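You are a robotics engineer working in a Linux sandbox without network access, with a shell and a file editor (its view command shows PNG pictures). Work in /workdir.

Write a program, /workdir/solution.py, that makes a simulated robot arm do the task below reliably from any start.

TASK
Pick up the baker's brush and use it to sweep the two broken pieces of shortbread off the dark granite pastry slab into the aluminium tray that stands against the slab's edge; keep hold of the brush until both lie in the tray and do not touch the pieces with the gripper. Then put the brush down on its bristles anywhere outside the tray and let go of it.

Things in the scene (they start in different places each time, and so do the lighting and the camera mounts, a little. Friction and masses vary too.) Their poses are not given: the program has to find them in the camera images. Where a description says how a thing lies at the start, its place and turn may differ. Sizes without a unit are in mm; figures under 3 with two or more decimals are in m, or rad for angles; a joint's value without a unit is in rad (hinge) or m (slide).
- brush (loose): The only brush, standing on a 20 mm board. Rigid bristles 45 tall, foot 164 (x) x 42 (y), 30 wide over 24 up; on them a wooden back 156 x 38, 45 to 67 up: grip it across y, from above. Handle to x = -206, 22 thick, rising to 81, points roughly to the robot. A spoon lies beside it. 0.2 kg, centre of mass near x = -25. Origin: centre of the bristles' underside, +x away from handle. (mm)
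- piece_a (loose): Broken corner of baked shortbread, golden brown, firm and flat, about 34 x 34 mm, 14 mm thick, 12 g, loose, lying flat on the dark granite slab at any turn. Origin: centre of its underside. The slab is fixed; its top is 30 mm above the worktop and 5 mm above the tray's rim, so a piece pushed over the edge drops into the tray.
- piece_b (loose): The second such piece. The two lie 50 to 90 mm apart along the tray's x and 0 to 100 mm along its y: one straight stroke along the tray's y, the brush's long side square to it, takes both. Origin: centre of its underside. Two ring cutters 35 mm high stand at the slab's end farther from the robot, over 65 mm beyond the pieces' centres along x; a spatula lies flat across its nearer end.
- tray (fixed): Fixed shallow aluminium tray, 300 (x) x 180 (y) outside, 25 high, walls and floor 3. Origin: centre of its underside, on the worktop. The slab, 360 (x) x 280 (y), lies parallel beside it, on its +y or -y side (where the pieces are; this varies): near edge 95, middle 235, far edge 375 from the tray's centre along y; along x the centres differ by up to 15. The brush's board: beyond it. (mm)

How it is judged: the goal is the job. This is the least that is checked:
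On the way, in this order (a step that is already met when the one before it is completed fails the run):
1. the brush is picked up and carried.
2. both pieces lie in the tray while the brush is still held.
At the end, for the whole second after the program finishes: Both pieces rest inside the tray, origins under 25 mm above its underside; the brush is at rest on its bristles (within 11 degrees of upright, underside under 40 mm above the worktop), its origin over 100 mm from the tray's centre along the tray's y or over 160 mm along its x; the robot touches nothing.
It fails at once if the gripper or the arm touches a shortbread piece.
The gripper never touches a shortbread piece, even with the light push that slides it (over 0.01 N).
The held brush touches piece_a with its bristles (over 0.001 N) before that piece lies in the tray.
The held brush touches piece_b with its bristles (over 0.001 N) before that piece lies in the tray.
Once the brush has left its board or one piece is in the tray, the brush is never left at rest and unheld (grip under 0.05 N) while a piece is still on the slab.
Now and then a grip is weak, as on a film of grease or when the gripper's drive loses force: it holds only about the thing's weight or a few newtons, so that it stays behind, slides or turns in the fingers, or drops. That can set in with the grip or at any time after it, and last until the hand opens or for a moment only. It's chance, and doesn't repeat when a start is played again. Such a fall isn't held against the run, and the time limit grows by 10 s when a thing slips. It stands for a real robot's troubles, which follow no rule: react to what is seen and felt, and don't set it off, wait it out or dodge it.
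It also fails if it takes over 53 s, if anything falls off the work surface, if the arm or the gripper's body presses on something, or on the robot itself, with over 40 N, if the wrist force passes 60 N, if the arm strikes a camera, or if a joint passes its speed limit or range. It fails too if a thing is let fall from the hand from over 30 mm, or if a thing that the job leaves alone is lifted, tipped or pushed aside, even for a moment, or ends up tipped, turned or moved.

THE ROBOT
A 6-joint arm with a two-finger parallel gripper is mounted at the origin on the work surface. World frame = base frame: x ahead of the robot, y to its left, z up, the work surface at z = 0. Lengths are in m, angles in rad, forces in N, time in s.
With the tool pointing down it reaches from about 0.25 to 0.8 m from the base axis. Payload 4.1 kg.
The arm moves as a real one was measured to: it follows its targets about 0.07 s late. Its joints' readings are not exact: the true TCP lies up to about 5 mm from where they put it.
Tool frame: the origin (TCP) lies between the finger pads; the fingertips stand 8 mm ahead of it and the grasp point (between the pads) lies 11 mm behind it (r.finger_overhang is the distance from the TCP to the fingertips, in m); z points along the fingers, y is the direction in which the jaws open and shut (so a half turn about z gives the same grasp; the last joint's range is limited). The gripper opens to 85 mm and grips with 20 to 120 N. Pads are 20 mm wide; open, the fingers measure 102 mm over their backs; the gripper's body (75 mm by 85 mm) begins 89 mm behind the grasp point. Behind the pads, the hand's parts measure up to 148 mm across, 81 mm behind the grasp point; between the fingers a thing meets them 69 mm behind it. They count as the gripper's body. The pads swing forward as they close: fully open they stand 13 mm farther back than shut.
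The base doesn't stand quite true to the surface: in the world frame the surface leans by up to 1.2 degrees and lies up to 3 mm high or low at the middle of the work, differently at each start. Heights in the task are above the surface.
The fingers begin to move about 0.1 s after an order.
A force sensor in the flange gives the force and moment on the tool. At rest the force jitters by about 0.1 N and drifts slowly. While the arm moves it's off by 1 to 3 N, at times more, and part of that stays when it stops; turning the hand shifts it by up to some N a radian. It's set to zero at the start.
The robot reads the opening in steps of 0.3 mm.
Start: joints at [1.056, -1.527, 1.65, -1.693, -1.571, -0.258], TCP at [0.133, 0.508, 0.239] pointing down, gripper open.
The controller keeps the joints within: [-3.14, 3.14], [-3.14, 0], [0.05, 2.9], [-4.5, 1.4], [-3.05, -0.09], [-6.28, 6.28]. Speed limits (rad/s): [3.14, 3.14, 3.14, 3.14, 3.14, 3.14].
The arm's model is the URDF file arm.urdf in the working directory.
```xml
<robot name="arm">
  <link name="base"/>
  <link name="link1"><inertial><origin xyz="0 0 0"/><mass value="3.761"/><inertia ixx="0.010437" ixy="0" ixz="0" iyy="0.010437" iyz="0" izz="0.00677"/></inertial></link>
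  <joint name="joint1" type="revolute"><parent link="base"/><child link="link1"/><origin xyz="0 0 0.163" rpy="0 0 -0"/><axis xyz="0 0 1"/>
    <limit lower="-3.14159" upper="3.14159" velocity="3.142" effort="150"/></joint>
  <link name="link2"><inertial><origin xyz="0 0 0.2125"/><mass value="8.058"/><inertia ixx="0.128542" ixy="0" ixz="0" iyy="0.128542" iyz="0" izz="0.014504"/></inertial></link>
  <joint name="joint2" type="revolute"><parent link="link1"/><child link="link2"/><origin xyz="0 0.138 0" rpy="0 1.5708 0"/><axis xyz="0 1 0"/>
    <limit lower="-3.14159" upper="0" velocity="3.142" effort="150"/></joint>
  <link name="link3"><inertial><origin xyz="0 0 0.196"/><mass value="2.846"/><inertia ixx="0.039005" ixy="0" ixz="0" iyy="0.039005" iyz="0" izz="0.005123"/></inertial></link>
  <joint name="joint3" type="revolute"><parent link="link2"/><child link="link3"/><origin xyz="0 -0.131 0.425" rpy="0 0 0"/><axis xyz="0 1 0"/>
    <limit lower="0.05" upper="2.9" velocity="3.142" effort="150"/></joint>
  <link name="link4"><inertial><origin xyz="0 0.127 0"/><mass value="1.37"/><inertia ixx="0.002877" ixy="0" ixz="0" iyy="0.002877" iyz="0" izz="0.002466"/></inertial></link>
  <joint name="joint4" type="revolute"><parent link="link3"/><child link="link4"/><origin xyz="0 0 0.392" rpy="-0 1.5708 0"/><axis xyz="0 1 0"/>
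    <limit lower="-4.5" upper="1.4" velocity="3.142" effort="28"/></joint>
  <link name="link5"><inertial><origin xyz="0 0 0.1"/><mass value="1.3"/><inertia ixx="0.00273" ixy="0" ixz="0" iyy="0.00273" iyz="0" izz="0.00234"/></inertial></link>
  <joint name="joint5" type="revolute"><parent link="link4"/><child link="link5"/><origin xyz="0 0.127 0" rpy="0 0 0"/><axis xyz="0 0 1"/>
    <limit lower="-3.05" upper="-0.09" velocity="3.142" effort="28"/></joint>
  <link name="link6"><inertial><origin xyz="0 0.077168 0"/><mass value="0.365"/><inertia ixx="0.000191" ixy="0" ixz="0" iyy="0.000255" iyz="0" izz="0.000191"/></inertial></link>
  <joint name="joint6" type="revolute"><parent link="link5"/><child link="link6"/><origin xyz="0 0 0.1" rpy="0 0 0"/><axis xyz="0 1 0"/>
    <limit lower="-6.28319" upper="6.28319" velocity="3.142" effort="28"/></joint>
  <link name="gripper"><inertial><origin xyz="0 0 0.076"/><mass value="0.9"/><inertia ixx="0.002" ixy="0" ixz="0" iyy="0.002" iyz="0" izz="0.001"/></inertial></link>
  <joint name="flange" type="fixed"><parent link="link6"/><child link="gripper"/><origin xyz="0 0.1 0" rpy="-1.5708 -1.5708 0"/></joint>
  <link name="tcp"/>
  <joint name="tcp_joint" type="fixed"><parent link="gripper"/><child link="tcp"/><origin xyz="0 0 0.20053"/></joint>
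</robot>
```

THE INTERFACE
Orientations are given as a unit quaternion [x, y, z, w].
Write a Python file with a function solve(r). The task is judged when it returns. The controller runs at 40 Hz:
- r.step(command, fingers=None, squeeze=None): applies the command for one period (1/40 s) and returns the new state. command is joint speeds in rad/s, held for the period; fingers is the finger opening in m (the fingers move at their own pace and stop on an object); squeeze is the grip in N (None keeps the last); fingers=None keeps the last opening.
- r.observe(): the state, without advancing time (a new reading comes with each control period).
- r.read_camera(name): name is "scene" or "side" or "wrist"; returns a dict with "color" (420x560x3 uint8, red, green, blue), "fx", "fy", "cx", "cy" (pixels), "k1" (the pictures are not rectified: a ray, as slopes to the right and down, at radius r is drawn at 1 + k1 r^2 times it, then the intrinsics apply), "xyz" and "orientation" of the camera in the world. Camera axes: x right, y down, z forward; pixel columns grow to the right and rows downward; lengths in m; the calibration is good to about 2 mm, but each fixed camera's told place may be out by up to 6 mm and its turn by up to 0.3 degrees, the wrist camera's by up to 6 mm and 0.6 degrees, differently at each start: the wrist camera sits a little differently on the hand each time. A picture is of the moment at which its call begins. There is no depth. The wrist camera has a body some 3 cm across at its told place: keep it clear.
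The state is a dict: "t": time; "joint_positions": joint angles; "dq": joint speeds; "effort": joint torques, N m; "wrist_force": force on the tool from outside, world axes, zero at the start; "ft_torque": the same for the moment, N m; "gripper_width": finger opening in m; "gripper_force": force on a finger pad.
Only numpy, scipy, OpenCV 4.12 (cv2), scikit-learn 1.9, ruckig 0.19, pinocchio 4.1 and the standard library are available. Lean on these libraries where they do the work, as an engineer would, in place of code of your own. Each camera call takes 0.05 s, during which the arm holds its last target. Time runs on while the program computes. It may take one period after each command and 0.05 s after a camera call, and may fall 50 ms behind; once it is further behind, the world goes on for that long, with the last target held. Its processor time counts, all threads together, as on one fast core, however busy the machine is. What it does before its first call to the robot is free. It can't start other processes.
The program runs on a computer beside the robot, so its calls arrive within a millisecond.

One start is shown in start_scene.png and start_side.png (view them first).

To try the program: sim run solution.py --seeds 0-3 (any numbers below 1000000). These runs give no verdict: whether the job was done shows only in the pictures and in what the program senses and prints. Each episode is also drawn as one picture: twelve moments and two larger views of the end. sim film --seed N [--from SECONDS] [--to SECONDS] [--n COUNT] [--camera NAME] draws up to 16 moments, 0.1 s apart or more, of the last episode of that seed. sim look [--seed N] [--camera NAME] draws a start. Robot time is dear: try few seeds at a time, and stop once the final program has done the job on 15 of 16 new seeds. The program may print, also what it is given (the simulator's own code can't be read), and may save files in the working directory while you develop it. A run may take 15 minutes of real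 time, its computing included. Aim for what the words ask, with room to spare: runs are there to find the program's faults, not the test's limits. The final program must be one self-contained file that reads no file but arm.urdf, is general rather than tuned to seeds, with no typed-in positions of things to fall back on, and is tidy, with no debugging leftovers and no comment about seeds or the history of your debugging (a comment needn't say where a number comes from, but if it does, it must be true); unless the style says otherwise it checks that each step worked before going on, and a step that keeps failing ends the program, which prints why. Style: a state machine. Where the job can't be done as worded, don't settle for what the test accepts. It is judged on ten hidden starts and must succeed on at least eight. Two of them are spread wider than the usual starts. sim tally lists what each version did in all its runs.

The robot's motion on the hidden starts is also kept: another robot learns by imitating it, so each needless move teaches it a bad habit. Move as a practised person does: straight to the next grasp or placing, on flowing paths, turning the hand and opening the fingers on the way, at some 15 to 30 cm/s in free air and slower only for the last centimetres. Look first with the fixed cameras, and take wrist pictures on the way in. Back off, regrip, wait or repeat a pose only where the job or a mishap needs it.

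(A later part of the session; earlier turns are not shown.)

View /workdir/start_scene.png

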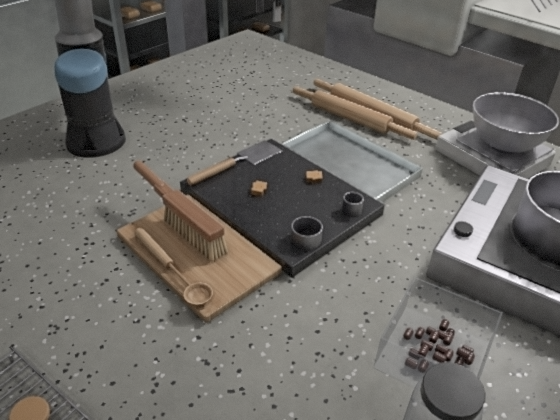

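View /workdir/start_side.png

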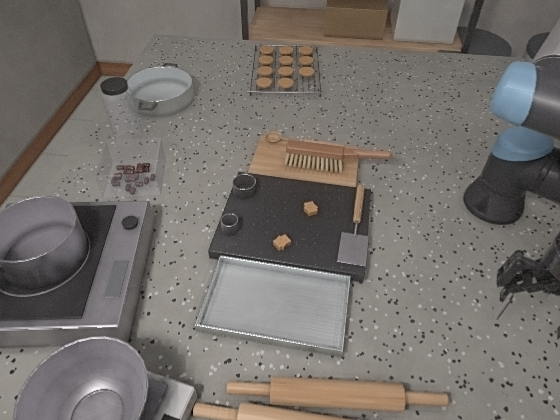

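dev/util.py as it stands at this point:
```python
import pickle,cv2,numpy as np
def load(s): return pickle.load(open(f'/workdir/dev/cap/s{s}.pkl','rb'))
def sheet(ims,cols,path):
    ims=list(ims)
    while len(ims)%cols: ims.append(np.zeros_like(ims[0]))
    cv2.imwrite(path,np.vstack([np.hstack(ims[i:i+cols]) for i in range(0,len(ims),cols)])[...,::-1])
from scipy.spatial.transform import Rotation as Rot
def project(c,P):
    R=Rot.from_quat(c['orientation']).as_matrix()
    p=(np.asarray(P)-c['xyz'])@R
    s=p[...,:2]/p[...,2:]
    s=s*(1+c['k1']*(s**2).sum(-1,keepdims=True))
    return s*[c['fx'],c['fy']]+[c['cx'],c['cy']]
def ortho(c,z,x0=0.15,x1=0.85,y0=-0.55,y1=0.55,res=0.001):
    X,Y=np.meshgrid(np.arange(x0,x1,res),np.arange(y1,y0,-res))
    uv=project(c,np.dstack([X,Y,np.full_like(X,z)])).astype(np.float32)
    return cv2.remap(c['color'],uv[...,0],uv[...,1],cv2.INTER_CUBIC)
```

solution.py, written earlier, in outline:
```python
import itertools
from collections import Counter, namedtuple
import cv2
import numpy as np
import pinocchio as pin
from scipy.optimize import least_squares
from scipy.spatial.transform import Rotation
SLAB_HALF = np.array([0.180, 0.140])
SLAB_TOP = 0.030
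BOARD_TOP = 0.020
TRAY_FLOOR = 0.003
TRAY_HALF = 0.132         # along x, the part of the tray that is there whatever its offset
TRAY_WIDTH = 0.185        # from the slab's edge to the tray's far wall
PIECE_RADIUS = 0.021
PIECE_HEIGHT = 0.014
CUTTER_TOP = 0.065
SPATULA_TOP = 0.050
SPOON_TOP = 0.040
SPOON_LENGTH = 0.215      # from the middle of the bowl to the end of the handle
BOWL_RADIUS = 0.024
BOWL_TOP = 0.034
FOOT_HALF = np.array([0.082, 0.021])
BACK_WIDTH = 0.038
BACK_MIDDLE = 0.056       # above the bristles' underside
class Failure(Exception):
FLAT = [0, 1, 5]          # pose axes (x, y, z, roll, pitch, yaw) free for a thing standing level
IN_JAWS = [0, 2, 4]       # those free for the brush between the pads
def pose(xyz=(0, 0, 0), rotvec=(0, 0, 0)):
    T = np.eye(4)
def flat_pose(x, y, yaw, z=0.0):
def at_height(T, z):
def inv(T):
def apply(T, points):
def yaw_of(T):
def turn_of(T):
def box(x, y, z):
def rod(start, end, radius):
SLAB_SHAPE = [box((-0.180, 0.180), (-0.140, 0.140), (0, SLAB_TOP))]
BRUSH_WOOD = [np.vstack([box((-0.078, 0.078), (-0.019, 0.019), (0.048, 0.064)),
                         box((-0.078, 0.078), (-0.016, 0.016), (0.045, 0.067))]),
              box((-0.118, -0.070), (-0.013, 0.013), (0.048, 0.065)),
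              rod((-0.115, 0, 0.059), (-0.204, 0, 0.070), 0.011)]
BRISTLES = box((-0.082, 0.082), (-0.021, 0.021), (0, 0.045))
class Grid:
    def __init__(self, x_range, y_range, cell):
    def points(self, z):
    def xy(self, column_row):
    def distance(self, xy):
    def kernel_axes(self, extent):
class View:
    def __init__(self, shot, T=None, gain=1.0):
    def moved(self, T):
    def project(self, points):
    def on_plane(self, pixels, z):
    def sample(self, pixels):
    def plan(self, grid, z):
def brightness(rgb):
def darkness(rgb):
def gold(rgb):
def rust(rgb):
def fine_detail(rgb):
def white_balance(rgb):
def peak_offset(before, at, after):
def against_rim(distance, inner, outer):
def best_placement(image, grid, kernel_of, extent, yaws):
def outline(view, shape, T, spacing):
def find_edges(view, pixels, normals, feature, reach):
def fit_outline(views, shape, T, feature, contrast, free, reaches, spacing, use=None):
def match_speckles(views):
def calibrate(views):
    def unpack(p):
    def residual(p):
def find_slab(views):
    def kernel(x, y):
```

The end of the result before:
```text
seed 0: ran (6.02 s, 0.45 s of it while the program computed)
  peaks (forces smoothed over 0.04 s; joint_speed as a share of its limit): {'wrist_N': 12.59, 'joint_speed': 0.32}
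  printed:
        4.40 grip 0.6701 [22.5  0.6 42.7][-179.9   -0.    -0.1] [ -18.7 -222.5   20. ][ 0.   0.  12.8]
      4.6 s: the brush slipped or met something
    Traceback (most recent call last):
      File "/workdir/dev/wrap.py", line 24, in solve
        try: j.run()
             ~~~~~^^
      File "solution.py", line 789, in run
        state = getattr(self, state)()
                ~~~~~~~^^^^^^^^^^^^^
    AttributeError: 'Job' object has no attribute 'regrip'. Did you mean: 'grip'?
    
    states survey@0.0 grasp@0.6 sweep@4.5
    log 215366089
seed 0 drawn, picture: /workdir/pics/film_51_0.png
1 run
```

```bash
cd /workdir/dev; cat > show.py <<'E'
import pickle,sys,glob,numpy as np,os
sys.path.insert(0,'/workdir'); os.chdir('/workdir')
import solution as S
from util import sheet
np.set_printoptions(precision=1,suppress=True,linewidth=200)
def get(n): return pickle.load(open(f'/workdir/dev/log/{n}.pkl','rb'))
class Fake:
    def observe(s): return {'joint_positions':np.zeros(6)}
def arm(L):
    a=S.Arm(Fake()); a.frame=L['frame']; return a
if __name__=='__main__':
    L=get(sys.argv[1]); a=arm(L); t0,t1=float(sys.argv[2]),float(sys.argv[3]); k=int(sys.argv[4]) if len(sys.argv)>4 else 1
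    q=L['shots'][0][1]['joint_positions'].copy()
    for i,(c,kw,st) in enumerate(L['steps']):
        q+=c/40
        if t0<=st['t']<=t1 and i%k==0:
            T=a.tool_at(st['joint_positions'])
            print(f"{st['t']:.3f}",T[:3,3]*1e3,'err',(a.tool_at(q)[:3,3]-T[:3,3])*1e3,'F',st['wrist_force'],'M',st['ft_torque']*100,f"w {st['gripper_width']*1e3:.1f} g {st['gripper_force']:.1f}")
    sheet([d['color'] for n,st,d in L['shots'][2:]]+[d['color'] for d in L['end'].values()],3,'/workdir/dev/a.png')
E
python show.py 215366089 0 3.4 6;python show.py 215366089 3.4 9
```

View /workdir/dev/a.png

```text
0.575 [-430.5  404.9  229.9] err [ 0. -0. -0.] F [ 0.   0.  -0.2] M [-0.1 -0.2  0.5] w 85.5 g 0.0
0.725 [-429.4  403.1  229.7] err [ 2.4 -3.8 -0.3] F [-0.9  0.9 -0.5] M [16.4  4.5  0.4] w 76.0 g 0.0
0.875 [-418.6  385.8  228. ] err [  8.  -13.1  -1.1] F [-0.8  1.6 -0.6] M [19.7  7.3 -0.9] w 75.0 g 0.0
1.025 [-396.9  350.6  224.8] err [  9.6 -15.7  -1.5] F [ 2.5  1.3 -0.1] M [ 0.7 -2.3 -1.3] w 75.0 g 0.0
1.175 [-373.3  312.4  221.1] err [  9.5 -15.7  -1.6] F [ 1.1 -0.9 -0.1] M [-0.4 -3.5 -0.9] w 75.0 g 0.0
1.325 [-349.8  274.3  217.2] err [  9.5 -15.7  -1.7] F [ 0.1 -0.1 -0.3] M [-1.9 -4.4 -1.6] w 75.0 g 0.0
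1.475 [-326.3  236.1  213.1] err [  9.5 -15.7  -1.8] F [ 1.5 -0.   0.1] M [-2.  -5.5  0. ] w 75.0 g 0.0
1.625 [-302.8  198.   208.9] err [  9.5 -15.7  -1.9] F [2.2 0.6 1.1] M [-2.8 -8.4 -2. ] w 75.0 g 0.0
1.775 [-279.3  159.9  204.4] err [  9.5 -15.7  -2. ] F [ 1.8  0.4 -0.6] M [-5.  -9.  -2.1] w 75.0 g 0.0
1.925 [-255.8  121.8  199.6] err [  9.5 -15.7  -2.1] F [ 4.2 -0.7 -0.2] M [ -6.2 -11.5  -2.3] w 75.0 g 0.0
2.075 [-232.3   83.8  194.6] err [  9.5 -15.7  -2.2] F [ 2.9 -1.6 -0.3] M [ -7.2 -10.3  -2. ] w 75.0 g 0.0
2.225 [-208.9   45.8  189.2] err [  9.5 -15.7  -2.3] F [ 2.4 -2.3  0.5] M [ -9.7 -13.1  -3.3] w 75.0 g 0.0
2.375 [-185.5    7.8  183.5] err [  9.4 -15.7  -2.6] F [ 2.2 -2.6 -0. ] M [-10.6 -11.7  -2.9] w 75.0 g 0.0
2.525 [-162.1  -30.2  177.2] err [  9.4 -15.6  -2.8] F [ 2.3 -3.1 -0. ] M [-11.8 -13.9  -3.4] w 75.0 g 0.0
2.675 [-138.8  -68.   170.2] err [  9.4 -15.6  -3.2] F [ 4.4 -2.6 -0.6] M [-14.5 -14.3  -4.1] w 75.0 g 0.0
2.825 [-115.6 -105.7  162.3] err [  9.4 -15.5  -3.7] F [ 3.8 -2.9  0.3] M [-16.5 -16.3  -4.3] w 75.0 g 0.0
2.975 [ -92.5 -143.2  152.9] err [  9.3 -15.3  -4.6] F [ 4.7 -4.2  0.1] M [-17.2 -16.1  -4.9] w 75.0 g 0.0
3.125 [ -69.9 -179.8  140.8] err [  8.6 -14.1  -6.2] F [ 4.5 -4.6 -0.4] M [-25.8 -17.5  -4.1] w 75.0 g 0.0
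3.275 [ -51.1 -210.5  123.9] err [ 5.1 -8.4 -8.6] F [ 5.  -5.6  1. ] M [-33.2 -22.3  -5. ] w 75.0 g 0.0
3.400 [ -43.1 -223.6  105.6] err [ 1.4 -2.3 -9.4] F [ 3.9 -6.   0.6] M [-31.4 -20.3  -4.5] w 75.0 g 0.0
3.425 [ -42.4 -224.7  101.7] err [ 1.  -1.5 -9.3] F [ 4.2 -5.6  0.4] M [-31.6 -21.5  -5.1] w 75.0 g 0.0
3.450 [ -42.  -225.5   97.9] err [ 0.6 -0.9 -9. ] F [ 4.2 -5.1  1. ] M [-27.9 -19.8  -5.4] w 75.0 g 0.0
3.475 [ -41.7 -226.    94.1] err [ 0.4 -0.4 -8.6] F [ 4.6 -4.9 -0.6] M [-26.2 -18.1  -5.6] w 75.0 g 0.0
3.500 [ -41.5 -226.3   90.5] err [ 0.2 -0.2 -8.2] F [ 5.1 -4.4 -1. ] M [-22.8 -17.8  -5.1] w 75.0 g 0.0
3.525 [ -41.4 -226.4   87. ] err [ 0.1 -0.1 -7.7] F [ 5.1 -4.6 -1. ] M [-21.3 -17.5  -5.1] w 75.0 g 0.0
3.550 [ -41.4 -226.5   83.8] err [ 0.1 -0.  -7.2] F [ 4.6 -5.4 -1.2] M [-21.1 -15.5  -5.1] w 75.0 g 0.0
3.575 [ -41.4 -226.5   80.7] err [ 0.1  0.  -6.7] F [ 4.5 -4.9 -0.7] M [-19.6 -16.6  -4.4] w 75.0 g 0.0
3.600 [ -41.4 -226.5   77.8] err [ 0.1 -0.  -6.1] F [ 3.7 -4.8 -1.5] M [-21.8 -16.3  -4.9] w 75.0 g 0.0
3.625 [ -41.4 -226.5   75.2] err [ 0.1 -0.  -5.5] F [ 4.  -5.1 -1.4] M [-21.6 -16.4  -5.1] w 75.0 g 0.0
3.650 [ -41.4 -226.4   72.8] err [ 0.1 -0.  -4.9] F [ 3.8 -4.4 -0.9] M [-18.9 -16.9  -5.8] w 75.0 g 0.0
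3.675 [ -41.4 -226.4   70.7] err [ 0.1 -0.1 -4.2] F [ 3.6 -4.6 -0.5] M [-19.  -14.8  -4.8] w 75.0 g 0.0
3.700 [ -41.4 -226.4   68.8] err [ 0.1 -0.1 -3.6] F [ 4.3 -4.8 -0.4] M [-19.7 -16.   -5.6] w 75.0 g 0.0
3.725 [ -41.4 -226.4   67.2] err [ 0.1 -0.1 -3. ] F [ 3.7 -4.8 -0.6] M [-20.7 -16.4  -5.3] w 75.0 g 0.0
3.750 [ -41.4 -226.4   65.8] err [ 0.1 -0.1 -2.4] F [ 4.2 -4.4 -1.1] M [-19.5 -16.3  -5.7] w 75.0 g 0.0
3.775 [ -41.4 -226.4   64.7] err [ 0.1 -0.1 -1.8] F [ 4.4 -5.1 -0.1] M [-21.3 -16.7  -5.5] w 75.0 g 0.0
3.800 [ -41.4 -226.4   63.9] err [ 0.1 -0.1 -1.4] F [ 4.5 -5.  -0. ] M [-21.2 -16.4  -4.9] w 75.0 g 0.0
3.825 [ -41.4 -226.4   63.2] err [ 0.1 -0.  -1. ] F [ 4.7 -4.9 -0.2] M [-19.7 -16.8  -4.9] w 75.0 g 0.0
3.850 [ -41.4 -226.4   62.7] err [ 0.1 -0.1 -0.6] F [ 4.3 -4.9 -0. ] M [-20.  -14.6  -5. ] w 75.0 g 0.0
3.875 [ -41.4 -226.4   62.3] err [ 0.1 -0.1 -0.3] F [ 4.4 -4.7 -0.2] M [-20.6 -15.5  -4.2] w 75.0 g 0.0
3.900 [ -41.4 -226.4   62.1] err [ 0.1 -0.  -0.1] F [ 4.3 -5.  -0.4] M [-19.4 -15.1  -5.4] w 75.0 g 0.0
3.925 [ -41.4 -226.4   62. ] err [ 0.1 -0.  -0. ] F [ 4.1 -4.5 -0.2] M [-19.5 -15.6  -4.3] w 75.0 g 0.0
3.950 [ -41.4 -226.5   62. ] err [ 0.1 -0.   0. ] F [ 4.1 -4.5 -0. ] M [-19.6 -15.2  -4.7] w 75.0 g 0.0
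3.975 [ -41.4 -226.5   62. ] err [ 0. -0.  0.] F [ 4.2 -4.7  0.1] M [-19.5 -15.1  -5.6] w 75.0 g 0.0
4.000 [ -41.3 -226.5   62. ] err [ 0. -0.  0.] F [ 3.8 -4.4 -0. ] M [-19.8 -15.1  -4.8] w 75.0 g 0.0
4.025 [ -41.3 -226.5   62. ] err [ 0. -0.  0.] F [ 4.1 -4.4  0.1] M [-19.2 -15.2  -4.7] w 75.0 g 0.0
4.050 [ -41.3 -226.5   62. ] err [ 0. -0.  0.] F [ 4.1 -4.6 -0.2] M [-19.7 -16.1  -4.8] w 72.7 g 0.0
4.075 [ -41.3 -226.5   62. ] err [-0. -0.  0.] F [ 4.1 -4.4 -0. ] M [-19.9 -16.1  -5.2] w 69.1 g 0.0
4.100 [ -41.3 -226.5   62. ] err [-0. -0.  0.] F [ 4.1 -4.6 -0.1] M [-18.3 -16.3  -5.3] w 65.5 g 0.0
4.125 [ -41.3 -226.5   62. ] err [-0. -0.  0.] F [ 4.1 -4.5  0. ] M [-20.  -15.9  -5.1] w 61.5 g 0.0
4.150 [ -41.3 -226.5   62. ] err [-0. -0. -0.] F [ 3.9 -4.2  0.1] M [-20.5 -15.7  -4.4] w 57.9 g 0.0
4.175 [ -41.3 -226.5   62. ] err [-0. -0. -0.] F [ 4.1 -4.4  0. ] M [-19.5 -15.3  -4.4] w 54.0 g 0.0
4.200 [ -41.3 -226.5   62. ] err [-0. -0.  0.] F [ 4.1 -4.4  0.1] M [-18.8 -15.5  -4.8] w 50.3 g 0.0
4.225 [ -41.3 -226.5   62. ] err [ 0. -0.  0.] F [ 4.2 -4.5  0. ] M [-19.3 -16.8  -4.8] w 46.7 g 0.0
4.250 [ -41.3 -226.5   62. ] err [ 0. -0.  0.] F [ 4.2 -4.3  0.1] M [-19.3 -15.7  -4.8] w 42.8 g 0.0
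4.275 [ -41.3 -226.5   62. ] err [-0. -0. -0.] F [ 3.7 -4.5  1.4] M [-0.1 -7.6 -4. ] w 39.2 g 0.8
4.300 [ -41.1 -226.6   62.2] err [-0.2  0.1 -0.2] F [ 3.7 -6.2 19.4] M [-31.3  25.3   3.9] w 35.9 g 50.2
4.475 [ -40.8 -226.8   62.6] err [-0.5  0.3 -0.6] F [ 3.6 -4.6  9.1] M [-14.8   5.    2.5] w 34.9 g 79.9
4.500 [ -40.8 -226.8   62.6] err [-0.5  0.3 -0.5] F [ 3.9 -4.9  8.7] M [-19.4  -1.7   2. ] w 34.9 g 79.9
4.525 [ -40.8 -226.8   62.7] err [-0.5  0.3 -0.3] F [ 4.8 -5.2  6.2] M [-38.7 -29.2   0. ] w 34.9 g 79.7
4.550 [ -40.9 -226.8   62.7] err [-0.4  0.3  0.2] F [ 5.3 -5.   2.4] M [-37.1 -39.3  -5.1] w 34.9 g 79.3
4.575 [ -41.  -226.7   62.8] err [ 0.1 -0.1 -0.1] F [ 4.1 -4.4 -2. ] M [-22.9 -13.   -3.6] w 34.9 g 79.7
```

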